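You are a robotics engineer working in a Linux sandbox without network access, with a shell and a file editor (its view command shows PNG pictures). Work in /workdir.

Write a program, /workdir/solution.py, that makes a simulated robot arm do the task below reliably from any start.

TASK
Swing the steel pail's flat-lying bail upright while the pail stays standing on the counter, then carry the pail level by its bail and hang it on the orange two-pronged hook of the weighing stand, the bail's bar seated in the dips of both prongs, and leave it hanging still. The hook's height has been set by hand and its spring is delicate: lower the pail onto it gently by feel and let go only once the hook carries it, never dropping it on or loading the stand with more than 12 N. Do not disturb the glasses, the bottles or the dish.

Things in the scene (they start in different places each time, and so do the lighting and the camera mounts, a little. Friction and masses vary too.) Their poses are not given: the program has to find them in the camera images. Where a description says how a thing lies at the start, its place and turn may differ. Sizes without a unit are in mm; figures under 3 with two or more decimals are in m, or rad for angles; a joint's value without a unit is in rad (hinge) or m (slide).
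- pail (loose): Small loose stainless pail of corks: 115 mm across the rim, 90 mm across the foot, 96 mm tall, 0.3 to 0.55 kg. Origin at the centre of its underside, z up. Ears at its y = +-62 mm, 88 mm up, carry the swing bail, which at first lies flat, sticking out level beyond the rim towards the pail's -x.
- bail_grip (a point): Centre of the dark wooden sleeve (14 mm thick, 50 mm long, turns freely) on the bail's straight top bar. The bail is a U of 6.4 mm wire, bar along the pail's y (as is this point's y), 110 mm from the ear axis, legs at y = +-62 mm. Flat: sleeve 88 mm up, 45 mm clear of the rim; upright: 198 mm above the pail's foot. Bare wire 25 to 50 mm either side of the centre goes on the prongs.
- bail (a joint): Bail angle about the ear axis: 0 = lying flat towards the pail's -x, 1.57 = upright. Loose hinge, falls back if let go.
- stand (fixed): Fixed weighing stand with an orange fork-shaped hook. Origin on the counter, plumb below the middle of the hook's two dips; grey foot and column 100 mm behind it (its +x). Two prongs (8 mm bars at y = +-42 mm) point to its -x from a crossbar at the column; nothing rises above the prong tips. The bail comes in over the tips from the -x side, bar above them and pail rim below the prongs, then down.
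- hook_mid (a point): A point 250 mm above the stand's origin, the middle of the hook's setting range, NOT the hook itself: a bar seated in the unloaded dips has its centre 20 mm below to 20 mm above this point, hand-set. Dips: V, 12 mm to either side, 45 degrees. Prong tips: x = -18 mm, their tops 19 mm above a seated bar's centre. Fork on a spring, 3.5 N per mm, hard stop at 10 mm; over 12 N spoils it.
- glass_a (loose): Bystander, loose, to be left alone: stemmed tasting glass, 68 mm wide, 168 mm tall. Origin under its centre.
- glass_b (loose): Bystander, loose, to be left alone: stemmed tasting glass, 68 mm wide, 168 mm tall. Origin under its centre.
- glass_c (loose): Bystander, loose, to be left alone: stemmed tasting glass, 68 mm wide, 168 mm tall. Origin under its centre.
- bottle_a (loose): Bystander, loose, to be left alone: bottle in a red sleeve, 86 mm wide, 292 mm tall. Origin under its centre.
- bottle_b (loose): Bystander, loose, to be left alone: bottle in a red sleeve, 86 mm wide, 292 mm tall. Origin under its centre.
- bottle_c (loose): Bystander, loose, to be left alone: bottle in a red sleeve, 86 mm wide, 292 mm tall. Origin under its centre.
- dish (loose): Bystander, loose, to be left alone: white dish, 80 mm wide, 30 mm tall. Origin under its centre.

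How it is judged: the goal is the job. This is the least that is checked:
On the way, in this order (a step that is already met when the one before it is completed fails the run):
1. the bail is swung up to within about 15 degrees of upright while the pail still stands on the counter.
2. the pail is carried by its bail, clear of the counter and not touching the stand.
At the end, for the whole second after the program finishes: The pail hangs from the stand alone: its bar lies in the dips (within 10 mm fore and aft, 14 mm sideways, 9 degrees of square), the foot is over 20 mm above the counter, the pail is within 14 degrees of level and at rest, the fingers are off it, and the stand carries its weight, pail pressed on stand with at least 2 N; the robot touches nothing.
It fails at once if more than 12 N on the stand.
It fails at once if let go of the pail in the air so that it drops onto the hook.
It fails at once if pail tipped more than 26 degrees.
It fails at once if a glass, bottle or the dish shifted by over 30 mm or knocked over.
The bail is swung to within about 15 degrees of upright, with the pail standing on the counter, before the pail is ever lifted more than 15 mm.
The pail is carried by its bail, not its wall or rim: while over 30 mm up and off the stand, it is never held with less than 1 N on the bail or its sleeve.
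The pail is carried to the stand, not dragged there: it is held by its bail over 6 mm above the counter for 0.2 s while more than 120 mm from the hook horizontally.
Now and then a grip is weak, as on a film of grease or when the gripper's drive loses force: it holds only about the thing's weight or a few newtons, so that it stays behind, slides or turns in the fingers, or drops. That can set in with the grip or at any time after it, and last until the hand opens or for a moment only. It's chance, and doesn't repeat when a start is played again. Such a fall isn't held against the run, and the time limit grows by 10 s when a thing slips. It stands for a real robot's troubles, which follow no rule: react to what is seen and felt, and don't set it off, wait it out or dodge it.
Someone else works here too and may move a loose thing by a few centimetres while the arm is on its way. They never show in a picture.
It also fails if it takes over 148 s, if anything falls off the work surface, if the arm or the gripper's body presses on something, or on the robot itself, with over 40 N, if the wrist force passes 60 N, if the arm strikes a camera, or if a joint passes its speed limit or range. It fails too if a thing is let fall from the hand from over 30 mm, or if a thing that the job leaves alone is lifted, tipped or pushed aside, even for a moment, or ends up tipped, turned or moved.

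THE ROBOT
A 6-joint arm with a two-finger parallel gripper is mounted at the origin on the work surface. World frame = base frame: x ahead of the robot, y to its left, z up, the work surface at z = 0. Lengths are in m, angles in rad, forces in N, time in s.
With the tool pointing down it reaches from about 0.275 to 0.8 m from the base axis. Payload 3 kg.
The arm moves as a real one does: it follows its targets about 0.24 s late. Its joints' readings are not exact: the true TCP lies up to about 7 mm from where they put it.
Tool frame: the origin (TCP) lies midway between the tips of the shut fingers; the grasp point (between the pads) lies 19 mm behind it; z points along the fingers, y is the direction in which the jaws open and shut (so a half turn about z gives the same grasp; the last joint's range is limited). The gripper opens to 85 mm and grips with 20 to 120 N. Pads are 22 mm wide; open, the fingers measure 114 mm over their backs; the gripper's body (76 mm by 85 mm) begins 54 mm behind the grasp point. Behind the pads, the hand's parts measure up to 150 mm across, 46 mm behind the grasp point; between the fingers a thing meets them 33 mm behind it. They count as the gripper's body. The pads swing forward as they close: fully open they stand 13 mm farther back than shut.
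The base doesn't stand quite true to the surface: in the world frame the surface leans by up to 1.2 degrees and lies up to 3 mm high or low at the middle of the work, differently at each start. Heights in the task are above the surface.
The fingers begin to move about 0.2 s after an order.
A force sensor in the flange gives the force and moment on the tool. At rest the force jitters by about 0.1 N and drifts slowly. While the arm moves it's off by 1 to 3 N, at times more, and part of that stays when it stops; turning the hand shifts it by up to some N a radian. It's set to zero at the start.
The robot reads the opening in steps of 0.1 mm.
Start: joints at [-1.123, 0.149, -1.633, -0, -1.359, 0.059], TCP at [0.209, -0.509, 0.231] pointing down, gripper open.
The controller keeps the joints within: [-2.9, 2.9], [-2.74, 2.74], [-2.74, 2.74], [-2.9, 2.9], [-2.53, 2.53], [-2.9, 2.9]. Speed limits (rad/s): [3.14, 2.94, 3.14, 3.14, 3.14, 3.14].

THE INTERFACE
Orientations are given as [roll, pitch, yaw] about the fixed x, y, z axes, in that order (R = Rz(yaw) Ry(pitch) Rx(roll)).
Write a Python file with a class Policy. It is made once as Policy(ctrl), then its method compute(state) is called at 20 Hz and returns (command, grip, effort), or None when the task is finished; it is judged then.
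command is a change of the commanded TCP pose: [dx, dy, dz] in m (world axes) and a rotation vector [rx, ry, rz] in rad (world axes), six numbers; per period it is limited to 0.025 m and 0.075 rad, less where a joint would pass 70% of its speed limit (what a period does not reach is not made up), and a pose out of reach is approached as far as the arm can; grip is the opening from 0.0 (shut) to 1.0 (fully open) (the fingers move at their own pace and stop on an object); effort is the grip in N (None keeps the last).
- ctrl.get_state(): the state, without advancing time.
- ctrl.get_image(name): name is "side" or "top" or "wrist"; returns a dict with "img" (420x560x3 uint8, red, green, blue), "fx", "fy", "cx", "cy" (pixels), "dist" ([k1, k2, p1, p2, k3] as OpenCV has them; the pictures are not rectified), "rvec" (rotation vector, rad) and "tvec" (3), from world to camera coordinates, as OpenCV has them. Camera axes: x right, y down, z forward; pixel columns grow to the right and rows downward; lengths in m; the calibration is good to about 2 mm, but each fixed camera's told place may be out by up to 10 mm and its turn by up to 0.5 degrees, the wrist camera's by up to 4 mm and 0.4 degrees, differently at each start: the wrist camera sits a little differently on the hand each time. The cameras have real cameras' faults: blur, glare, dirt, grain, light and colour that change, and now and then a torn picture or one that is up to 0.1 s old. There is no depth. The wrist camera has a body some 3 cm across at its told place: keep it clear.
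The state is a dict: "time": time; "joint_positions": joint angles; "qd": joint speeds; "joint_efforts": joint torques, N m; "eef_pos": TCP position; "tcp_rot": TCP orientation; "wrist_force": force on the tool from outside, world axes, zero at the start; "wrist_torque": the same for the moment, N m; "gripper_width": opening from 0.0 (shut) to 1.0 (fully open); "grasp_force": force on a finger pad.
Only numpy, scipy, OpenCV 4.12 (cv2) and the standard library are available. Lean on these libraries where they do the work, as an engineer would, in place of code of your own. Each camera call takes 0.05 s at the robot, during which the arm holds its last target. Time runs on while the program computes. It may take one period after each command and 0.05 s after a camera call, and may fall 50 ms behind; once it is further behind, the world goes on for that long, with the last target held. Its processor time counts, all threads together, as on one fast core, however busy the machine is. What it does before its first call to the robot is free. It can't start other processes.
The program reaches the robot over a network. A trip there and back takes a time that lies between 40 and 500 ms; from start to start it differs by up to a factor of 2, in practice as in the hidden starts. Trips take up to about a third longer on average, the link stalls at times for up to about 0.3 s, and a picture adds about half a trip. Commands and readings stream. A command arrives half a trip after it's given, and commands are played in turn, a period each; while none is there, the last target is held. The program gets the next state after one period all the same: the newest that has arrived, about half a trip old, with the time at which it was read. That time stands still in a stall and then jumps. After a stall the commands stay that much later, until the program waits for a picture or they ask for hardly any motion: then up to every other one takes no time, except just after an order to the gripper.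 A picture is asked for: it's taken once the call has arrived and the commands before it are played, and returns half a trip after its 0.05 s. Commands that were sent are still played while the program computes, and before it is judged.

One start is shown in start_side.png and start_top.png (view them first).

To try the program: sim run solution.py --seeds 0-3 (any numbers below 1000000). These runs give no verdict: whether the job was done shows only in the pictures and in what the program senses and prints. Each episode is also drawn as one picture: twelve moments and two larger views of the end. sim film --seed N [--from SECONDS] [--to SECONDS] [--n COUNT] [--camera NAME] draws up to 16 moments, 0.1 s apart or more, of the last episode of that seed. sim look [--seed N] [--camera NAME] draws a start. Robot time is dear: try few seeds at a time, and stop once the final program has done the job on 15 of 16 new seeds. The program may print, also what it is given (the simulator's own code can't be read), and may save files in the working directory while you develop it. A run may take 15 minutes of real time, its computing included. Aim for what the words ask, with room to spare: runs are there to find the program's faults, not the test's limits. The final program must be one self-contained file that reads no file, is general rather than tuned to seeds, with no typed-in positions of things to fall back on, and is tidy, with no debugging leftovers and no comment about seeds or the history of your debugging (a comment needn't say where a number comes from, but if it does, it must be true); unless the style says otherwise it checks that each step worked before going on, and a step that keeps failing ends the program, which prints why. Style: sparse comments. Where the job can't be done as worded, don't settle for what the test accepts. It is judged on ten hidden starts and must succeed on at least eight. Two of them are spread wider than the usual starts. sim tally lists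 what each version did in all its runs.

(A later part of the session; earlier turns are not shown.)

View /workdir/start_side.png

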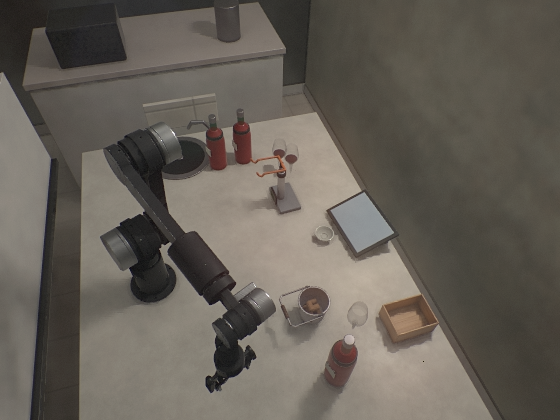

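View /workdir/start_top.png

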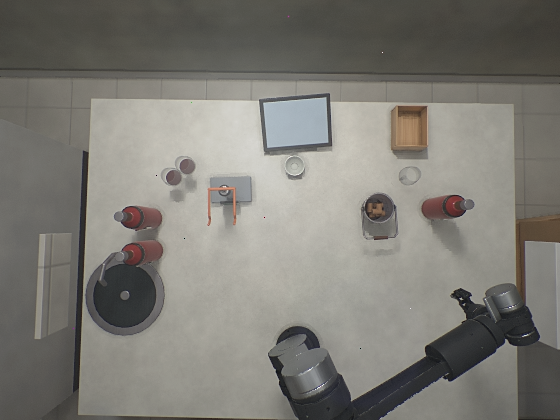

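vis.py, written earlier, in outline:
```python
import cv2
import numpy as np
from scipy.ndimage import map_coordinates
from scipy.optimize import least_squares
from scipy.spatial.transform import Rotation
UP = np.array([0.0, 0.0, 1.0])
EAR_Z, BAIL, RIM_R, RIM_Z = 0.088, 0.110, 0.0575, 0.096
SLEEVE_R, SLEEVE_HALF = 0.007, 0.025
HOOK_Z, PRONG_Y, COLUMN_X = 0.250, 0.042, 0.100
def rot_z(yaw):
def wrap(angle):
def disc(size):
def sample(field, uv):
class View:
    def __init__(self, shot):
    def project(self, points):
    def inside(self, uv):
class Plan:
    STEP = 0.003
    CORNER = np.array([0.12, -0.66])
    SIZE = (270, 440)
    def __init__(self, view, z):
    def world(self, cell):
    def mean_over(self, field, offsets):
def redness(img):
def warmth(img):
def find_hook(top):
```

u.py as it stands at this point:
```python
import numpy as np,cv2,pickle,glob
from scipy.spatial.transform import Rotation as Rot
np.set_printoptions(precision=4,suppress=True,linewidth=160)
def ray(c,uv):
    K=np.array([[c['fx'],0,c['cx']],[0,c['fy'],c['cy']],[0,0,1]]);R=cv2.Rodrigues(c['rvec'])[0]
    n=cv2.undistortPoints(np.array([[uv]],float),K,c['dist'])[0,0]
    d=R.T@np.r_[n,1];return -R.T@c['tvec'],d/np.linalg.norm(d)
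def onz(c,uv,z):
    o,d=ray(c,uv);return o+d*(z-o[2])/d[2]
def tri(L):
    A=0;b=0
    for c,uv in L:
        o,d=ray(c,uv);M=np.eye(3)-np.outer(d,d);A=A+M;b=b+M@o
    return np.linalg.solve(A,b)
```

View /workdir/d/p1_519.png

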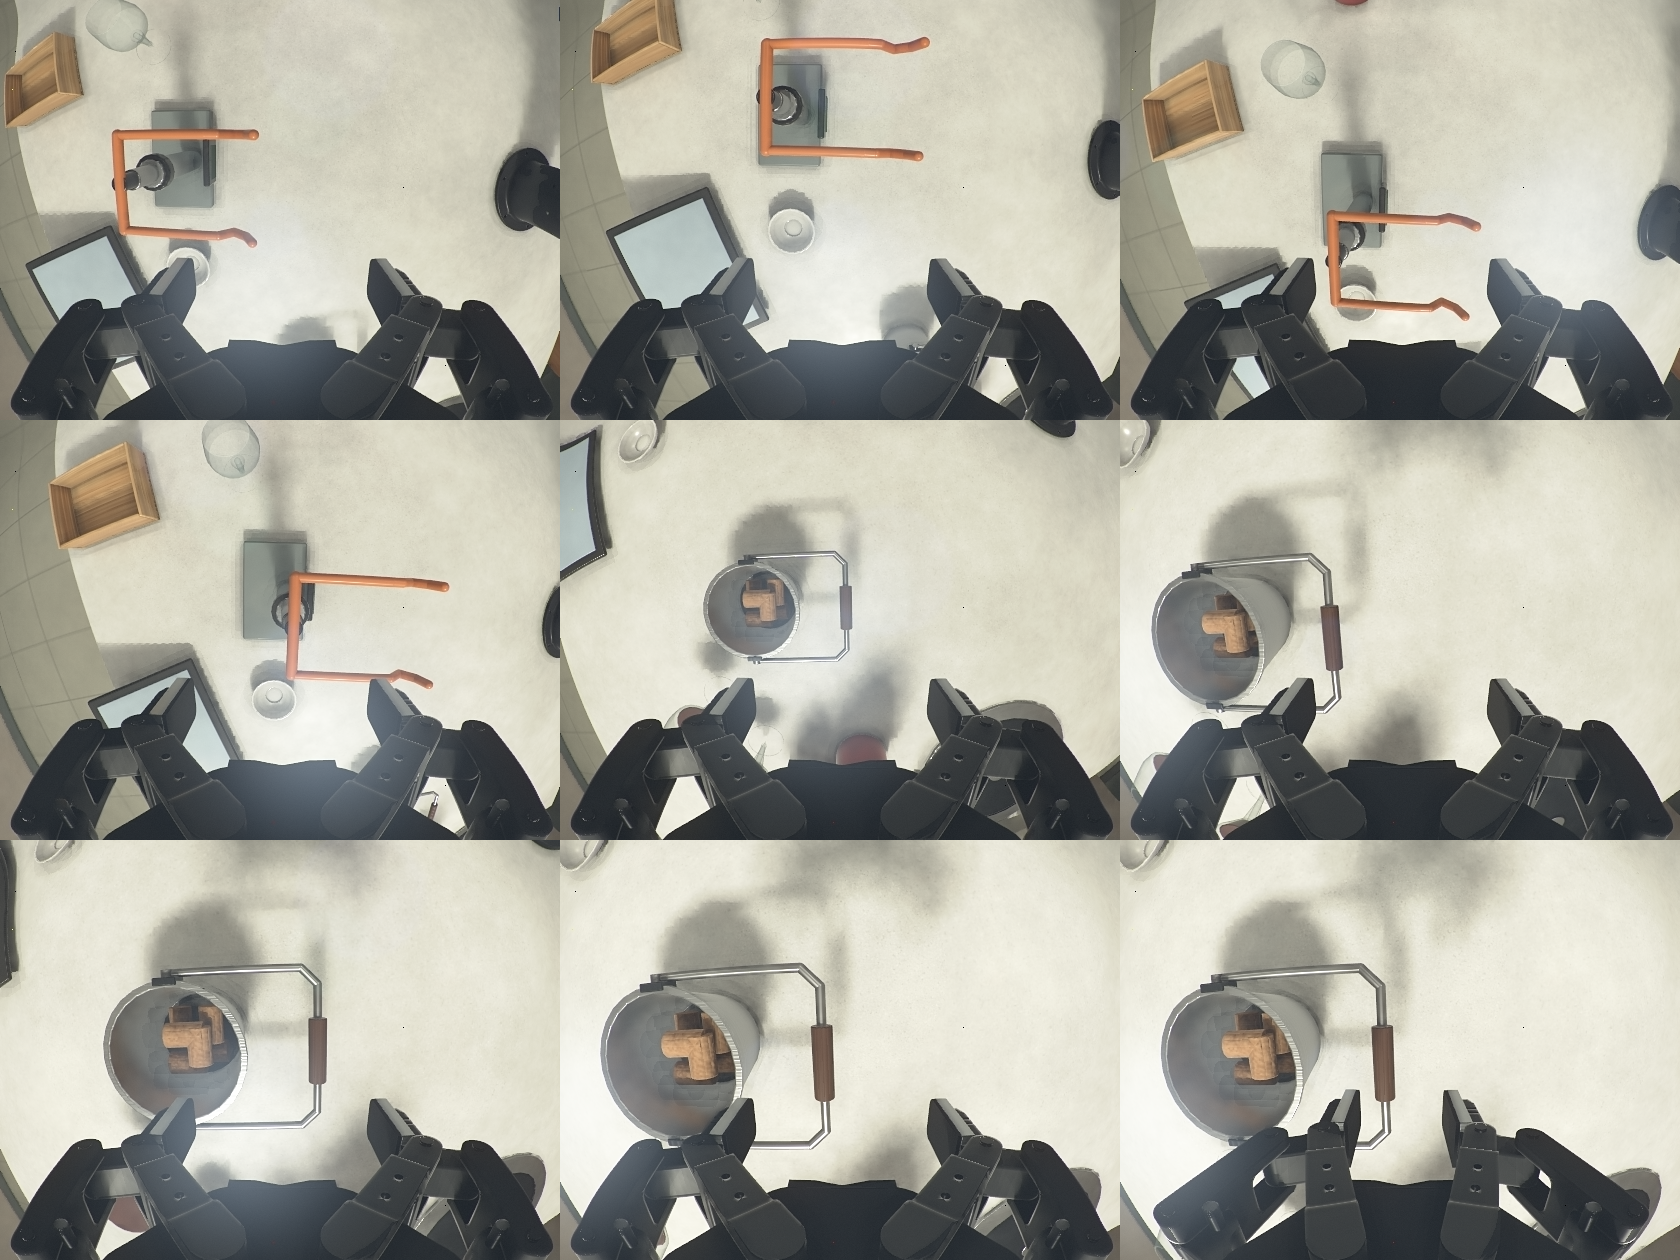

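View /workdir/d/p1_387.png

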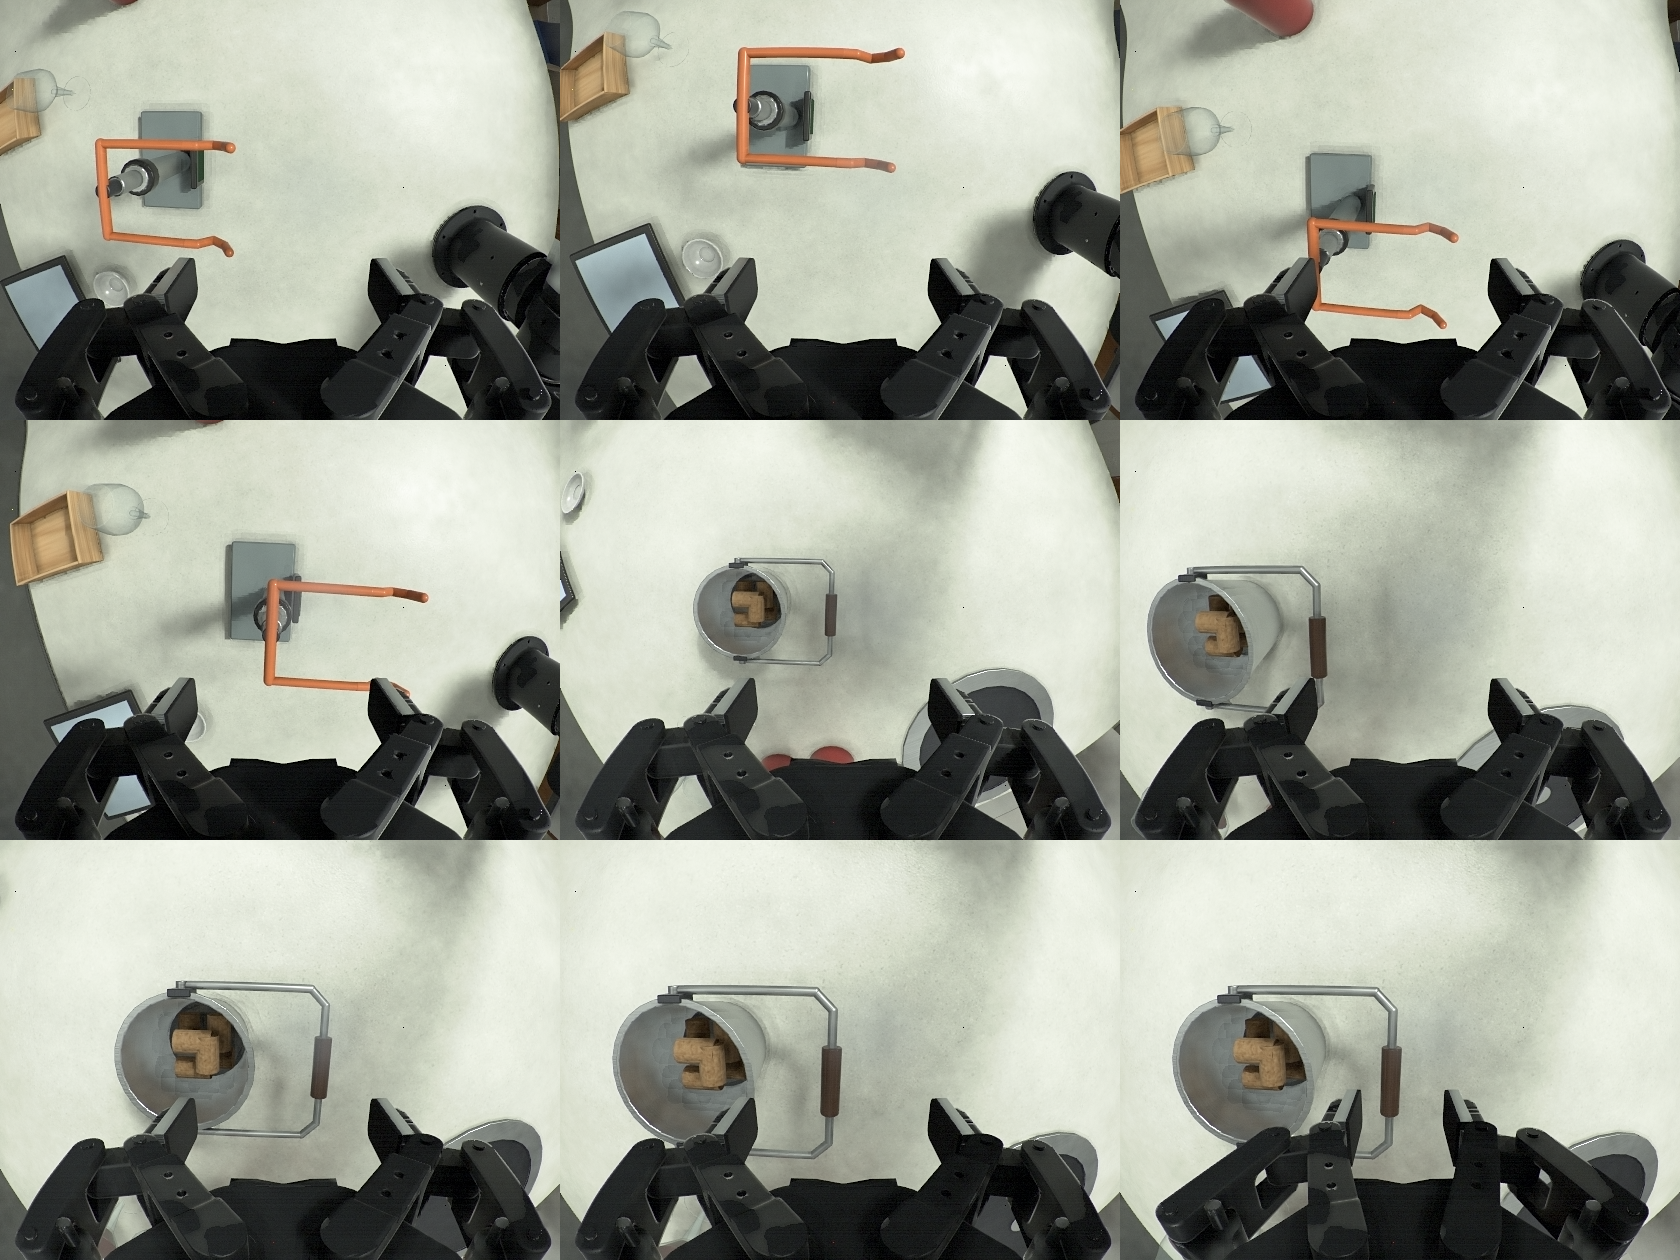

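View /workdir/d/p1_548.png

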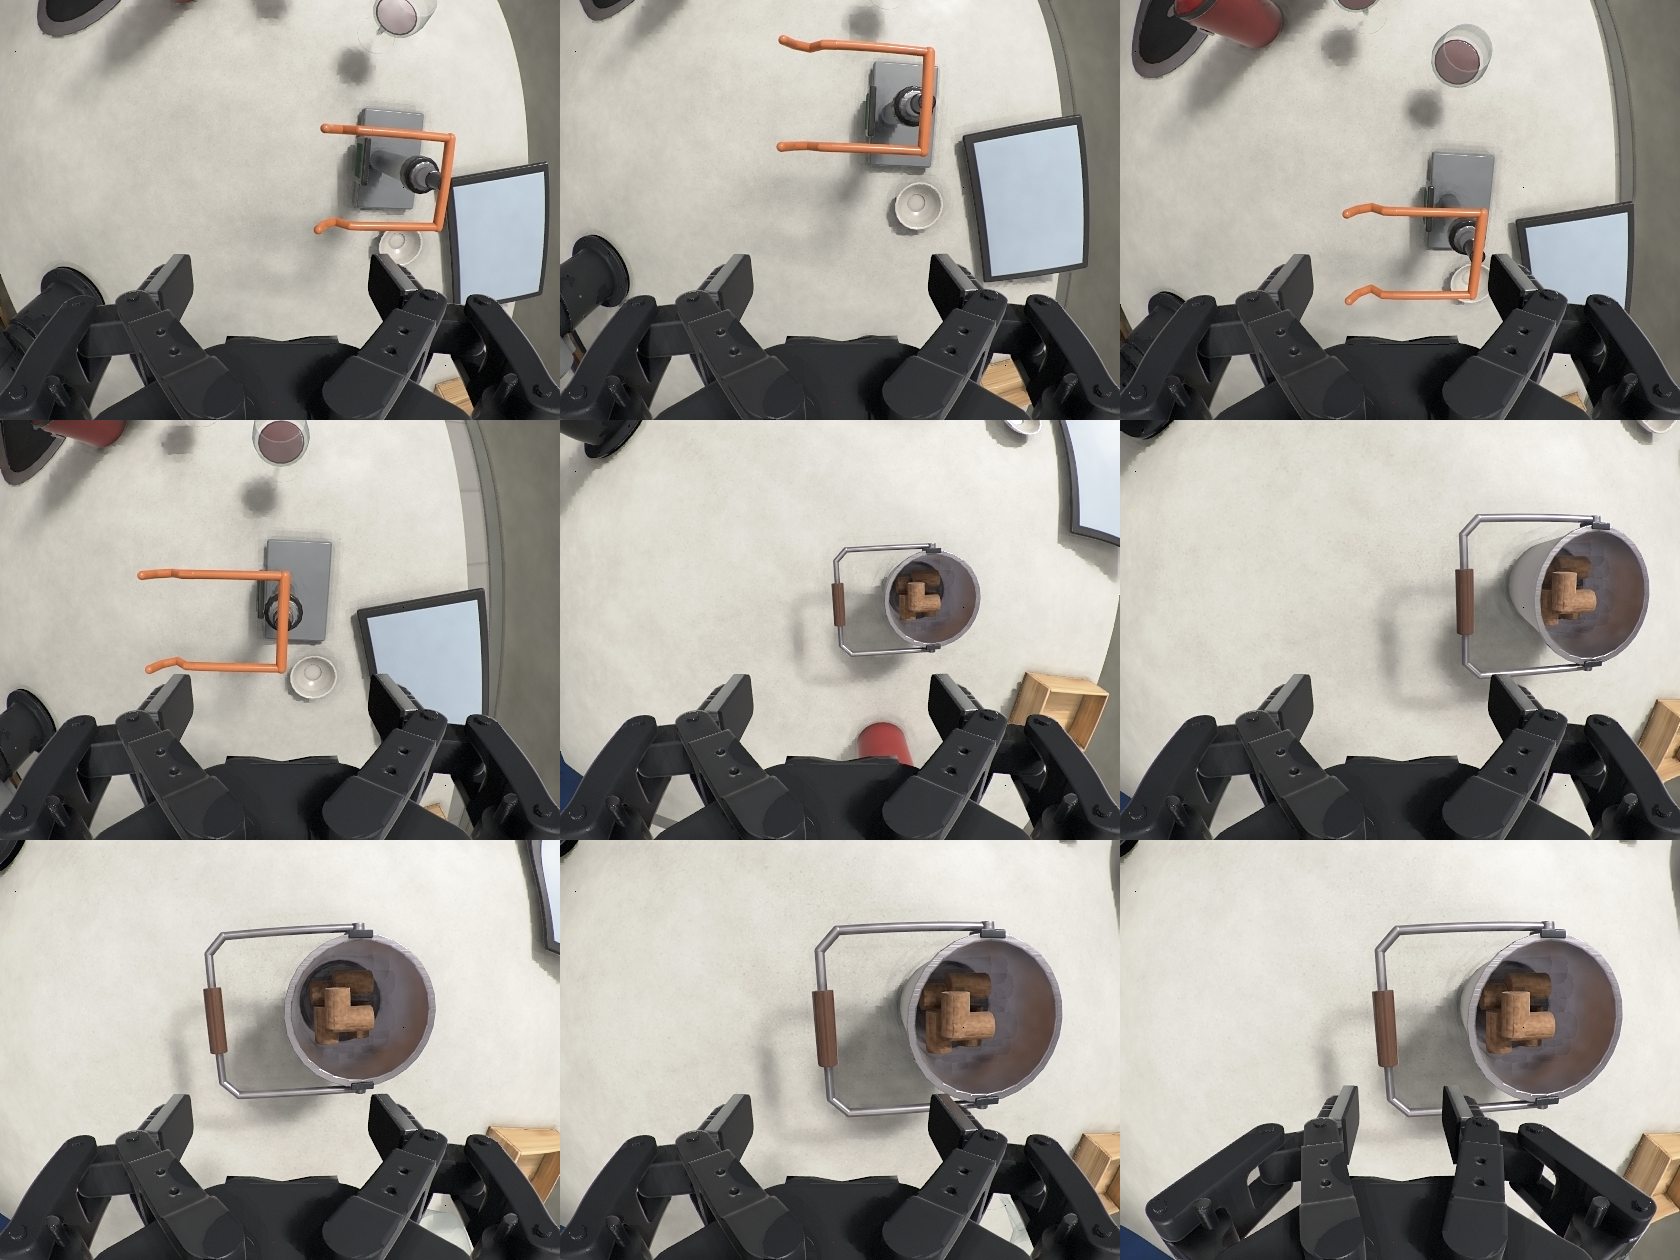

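```bash
cd /workdir; cat > fit.py <<'E'
from vis import *
def rods(corners, radius, spacing=0.003):
    """Samples along a bent rod, one per row: point, direction, radius."""
    rows = []
    for a, b in zip(np.array(corners[:-1]), np.array(corners[1:])):
        length = np.linalg.norm(b - a)
        count = max(int(length / spacing), 3)
        rows += [np.r_[a + u * (b - a), (b - a) / length, radius] for u in np.linspace(0, 1, count + 2)[1:-1]]
    return np.array(rows)

def placed(points, pose):
    return points @ rot_z(pose[3]).T + pose[:3]

def trace(view, field, model, pose, reach):
    """Looks across every rod for the pair of edges that bound it."""
    points = placed(model[:, :3], pose)
    along = model[:, 3:6] @ rot_z(pose[3]).T
    side = np.cross(along, points - view.eye)
    side /= np.linalg.norm(side, axis=1, keepdims=True)
    uv = view.project(points)
    normal = (view.project(points + 1e-3 * along) - uv) @ [[0, 1], [-1, 0]]
    normal /= np.linalg.norm(normal, axis=1, keepdims=True)
    half = np.abs(np.sum((view.project(points + side * model[:, 6:]) - uv) * normal, axis=1, keepdims=True))
    shifts = np.arange(-reach, reach + 0.1, 0.25)

    def level(offset):
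        return sample(field, uv[:, None] + (shifts + offset)[..., None] * normal[:, None])

    edges = [np.maximum(level(sign * (half - 1.2)) - level(sign * (half + 1.2)), 0) for sign in (1, -1)]
    strength = np.sqrt(edges[0] * edges[1])
    found = uv + shifts[strength.argmax(1), None] * normal
    return found, normal, (strength.max(1) > 0.05) & view.inside(found)

def fit(views, feature, model, pose, reaches=(14,6,3,2)):
    fields = [feature(view.img) for view in views]
    for reach in reaches:
        traces = [trace(view, field, model, pose, reach) for view, field in zip(views, fields)]
        start=pose
        def misses(p):
            return np.concatenate([np.sum((view.project(placed(model[:, :3], p)) - found) * normal, axis=1)[seen]
                                   for view, (found, normal, seen) in zip(views, traces)])
        pose = least_squares(lambda p:np.r_[misses(p),(p-start)*[20,20,20,2]], pose, loss="soft_l1" if reach>10 else "cauchy", f_scale=max(reach / 6, 0.6), x_scale=[1, 1, 1, 10]).x
    return pose, np.sum(np.abs(misses(pose)) < 1.2) / (len(model) * len(views))
def fork(g=(.1,.0018,.0018,-.0102,.015,.1,.0018,.012)):
    L=[rods([(g[0],y,g[1]),(g[7],y,g[2]),(0,y,g[3]),(-.012,y,.0018),(-.018,y,g[4])],.004) for y in(-.042,.042)]
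    return np.vstack(L+[rods([(g[5],-.038,g[6]),(g[5],.038,g[6])],.0045)])
BM=np.vstack([rods([(.09,s*.062,0),(.012,s*.062,0),(0,s*.05,0),(0,s*.026,0)],.0032) for s in(1,-1)]+[rods([(0,-.025,0),(0,.025,0)],.007)])
def darkness(img): return -np.log(img[...,1]+.1)
def orange(img): return img[...,0]-img[...,2]*.5-img[...,1]*.5
def draw(v,model,pose,c=None):
    im=cv2.resize(np.clip(v.img*200,0,255).astype('u1')[...,::-1],None,fx=3,fy=3,interpolation=cv2.INTER_CUBIC)
    uv=v.project(placed(model[:,:3],pose))*3+1
    for p in uv: cv2.circle(im,p.round().astype(int),1,(255,0,0),-1)
    return cv2.getRectSubPix(im,(600,600),tuple(map(float,(uv.min(0)+uv.max(0))/2)))
E
cat > t2.py <<'E'
from u import *
from fit import *
O=[]
for f in sorted(glob.glob('d/p1*pkl')):
    D=pickle.load(open(f,'rb'));print(f)
    V=[View(s[1]) for s in D['shots'] if s[0]=='hook'];p=np.hstack(D['h'])
    for v in V:
        r=fit([v],orange,fork(),p,(35,14,6,3,2));print(r)
    p,q=fit(V,orange,fork(),r[0]);print('all',p,q)
    O+=[draw(V[1],fork(),p),draw(V[2],fork(),p)]
    for s in D['shots']:
        if s[0]=='pail':
            v=View(s[1]);c=find_pail(v);r=fit([v],darkness,BM,np.hstack(c[2:]));print(np.hstack(c),r)
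    O.append(draw(v,BM,r[0]))
cv2.imwrite('m.png',np.vstack([np.hstack(O[i:i+3]) for i in (0,3,6)]))
E
time python3 t2.py
```

View /workdir/m.png

```text
d/p1_387.pkl
(array([ 0.3955, -0.2238,  0.252 , -0.2399]), np.float64(0.9819819819819819))
(array([ 0.3954, -0.2242,  0.2539, -0.2264]), np.float64(1.0))
(array([ 0.3964, -0.223 ,  0.2524, -0.2455]), np.float64(0.8378378378378378))
(array([ 0.3967, -0.2236,  0.2527, -0.2346]), np.float64(0.8918918918918919))
all [ 0.3961 -0.2238  0.2528 -0.2366] 0.831081081081081
[ 0.0059  0.6868  0.3556  0.3346  0.088  -0.3491] (array([ 0.3534,  0.3362,  0.0851, -0.419 ]), np.float64(1.0))
[ 0.0042  1.0383  0.3804  0.3683  0.088  -0.8378] (array([ 0.3803,  0.3583,  0.0813, -0.8121]), np.float64(0.26595744680851063))
[ 0.0064  0.7129  0.357   0.3352  0.088  -0.384 ] (array([ 0.3538,  0.3363,  0.085 , -0.4177]), np.float64(1.0))
[ 0.004   0.9431  0.3565  0.3366  0.088  -0.4538] (array([ 0.3538,  0.3367,  0.0848, -0.419 ]), np.float64(0.9042553191489362))
[ 0.0047  0.907   0.3565  0.3366  0.088  -0.4538] (array([ 0.3538,  0.3367,  0.0843, -0.4191]), np.float64(0.8404255319148937))
d/p1_519.pkl
(array([ 0.5068, -0.1681,  0.2541, -0.2811]), np.float64(0.918918918918919))
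(array([ 0.5079, -0.1681,  0.2541, -0.2718]), np.float64(1.0))
(array([ 0.5086, -0.1677,  0.254 , -0.2929]), np.float64(0.990990990990991))
(array([ 0.5092, -0.1677,  0.2539, -0.2804]), np.float64(0.9459459459459459))
all [ 0.5087 -0.1678  0.2529 -0.2837] 0.8693693693693694
[ 0.0029  0.4951  0.4205  0.2965  0.088  -0.2094] (array([ 0.4174,  0.2967,  0.095 , -0.182 ]), np.float64(0.7446808510638298))
[ 0.0026  0.8663  0.4153  0.2996  0.088  -0.2443] (array([ 0.4171,  0.2973,  0.0945, -0.1858]), np.float64(0.8191489361702128))
[ 0.0041  0.7028  0.4318  0.2877  0.088  -0.1745] (array([ 0.4342,  0.2879,  0.0947, -0.1803]), np.float64(1.0))
[ 0.0032  0.8497  0.4327  0.2924  0.088  -0.2094] (array([ 0.4339,  0.2881,  0.0947, -0.1825]), np.float64(0.8829787234042553))
[ 0.0029  0.8553  0.4327  0.2924  0.088  -0.2094] (array([ 0.4339,  0.2881,  0.0942, -0.1815]), np.float64(0.7659574468085106))
d/p1_548.pkl
(array([ 0.5512,  0.2083,  0.2376, -0.2058]), np.float64(1.0))
(array([ 0.5516,  0.2086,  0.2376, -0.2107]), np.float64(1.0))
(array([ 0.5512,  0.2083,  0.238 , -0.2012]), np.float64(1.0))
(array([ 0.5517,  0.2087,  0.238 , -0.2066]), np.float64(1.0))
all [ 0.5515  0.2084  0.2377 -0.2063] 0.9977477477477478
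[ 0.0067  0.6709  0.4476 -0.2887  0.088   0.2094] (array([ 0.4497, -0.2868,  0.1029,  0.2039]), np.float64(0.8936170212765957))
[ 0.005   0.9904  0.488  -0.3427  0.088   1.0472] (array([ 0.48  , -0.3376,  0.0814,  1.0125]), np.float64(0.2127659574468085))
[ 0.007   0.8099  0.4356 -0.2647  0.088   0.2094] (array([ 0.4382, -0.2645,  0.0887,  0.2034]), np.float64(1.0))
[ 0.007   0.6693  0.4356 -0.2647  0.088   0.2094] (array([ 0.4381, -0.2646,  0.0881,  0.206 ]), np.float64(0.8723404255319149))
[ 0.007   0.6692  0.4356 -0.2647  0.088   0.2094] (array([ 0.4381, -0.2646,  0.0884,  0.2049]), np.float64(0.8936170212765957))

real	0m3.573s
user	0m3.604s
sys	0m0.285s
```

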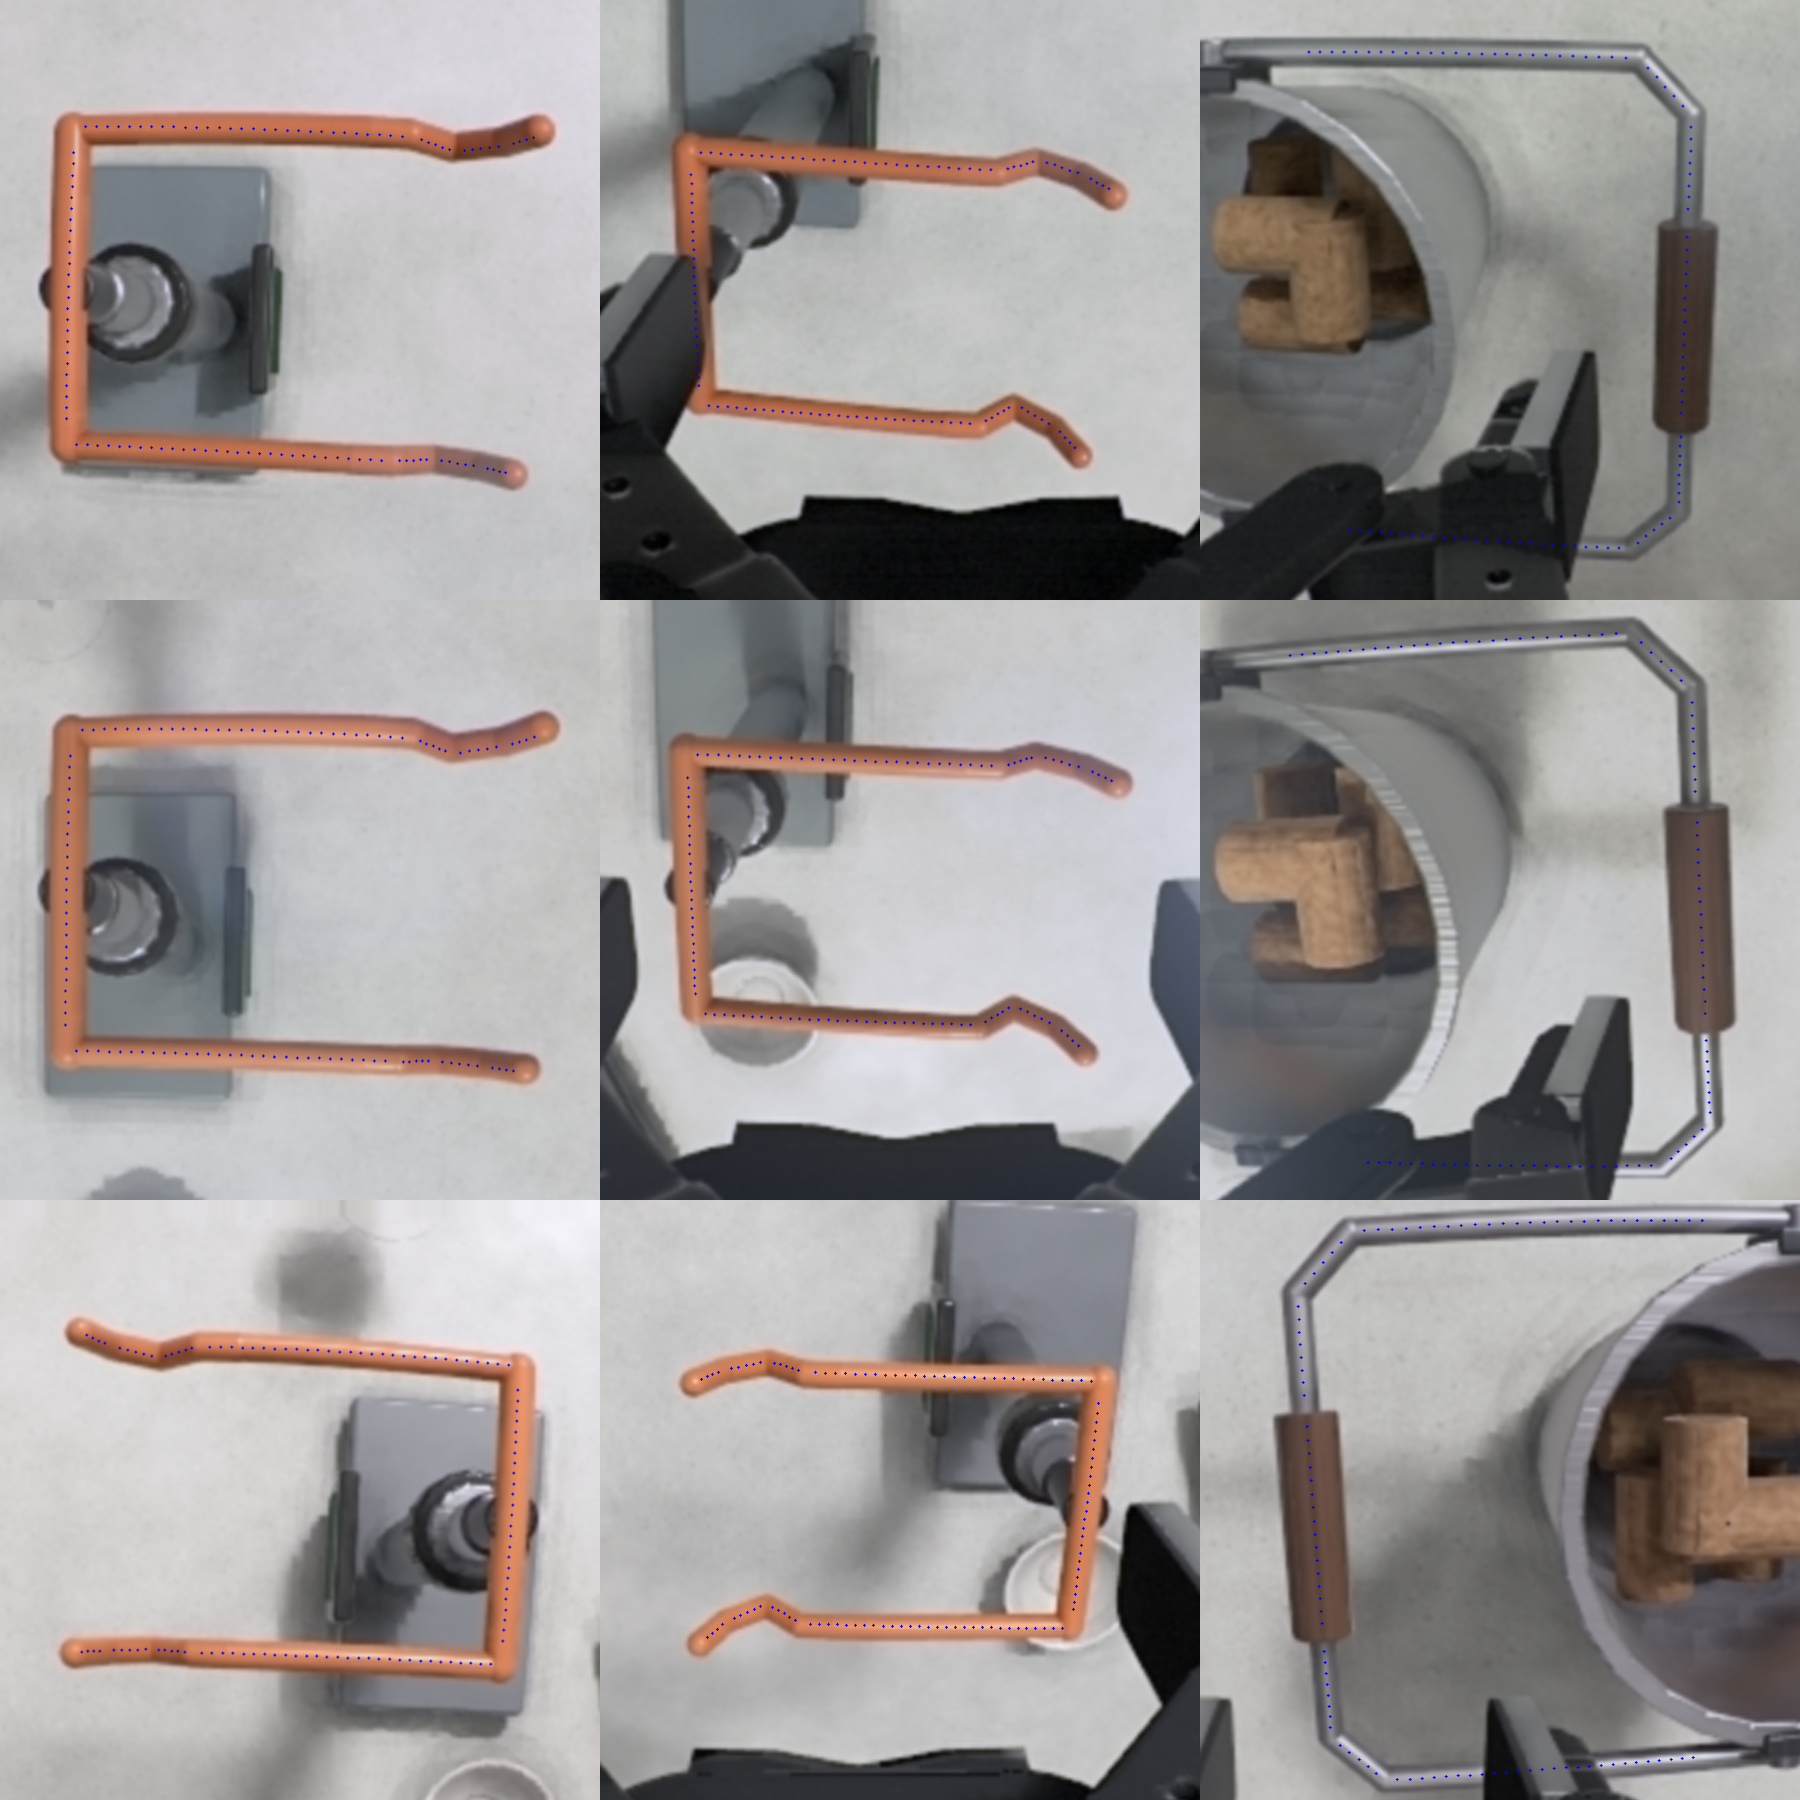

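```bash
cd /workdir; python3 -c "import matplotlib" ; cat >> u.py <<'E'
def plot(t,rows,f='m.png',W=1700,H=230):
    O=[]
    for name,Y in rows:
        Y=np.array(Y,float).reshape(len(t),-1);im=np.full((H,W,3),255,'u1');lo,hi=Y.min(),Y.max()+1e-9
        X=lambda a:60+(a-t[0])/(t[-1]-t[0])*(W-70);Z=lambda y:H-15-(y-lo)/(hi-lo)*(H-30)
        for y in np.linspace(lo,hi,6):
            cv2.line(im,(60,int(Z(y))),(W,int(Z(y))),(220,)*3);cv2.putText(im,'%.4g'%y,(0,int(Z(y))+4),0,.4,(0,0,0))
        for a in np.arange(np.ceil(t[0]),t[-1],1 if t[-1]-t[0]<45 else 5):
            cv2.line(im,(int(X(a)),0),(int(X(a)),H),(220,)*3);cv2.putText(im,'%d'%a,(int(X(a)),H-2),0,.4,(0,0,0))
        for y,c in zip(Y.T,[(0,0,255),(0,160,0),(255,0,0),(0,0,0)]): cv2.polylines(im,[np.c_[X(t),Z(y)].astype('i4')],False,c,1,cv2.LINE_AA)
        cv2.putText(im,name,(70,14),0,.5,(0,0,0));O.append(im)
    cv2.imwrite(f,np.vstack(O))
E
python3 -c "
from u import *
from fit import *
D=pickle.load(open('d/p1_548.pkl','rb'));L=D['log'];g=lambda k:np.array([l[0][k] for l in L])
plot(g('time'),[('F',g('wrist_force')),('T',g('wrist_torque')),('p',g('eef_pos')),('w',g('gripper_width'))])
v=View(D['shots'][5][1]);c=find_pail(v);r=fit([v],darkness,BM,np.hstack(c[2:]))
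im=cv2.imread('m.png');d=draw(v,BM,r[0]);cv2.imwrite('m.png',np.vstack([im,np.pad(d,((0,0),(0,1100),(0,0)))]))
"
```

View /workdir/m.png

```text
Traceback (most recent call last):
  File "<string>", line 1, in <module>
    import matplotlib
ModuleNotFoundError: No module named 'matplotlib'
```

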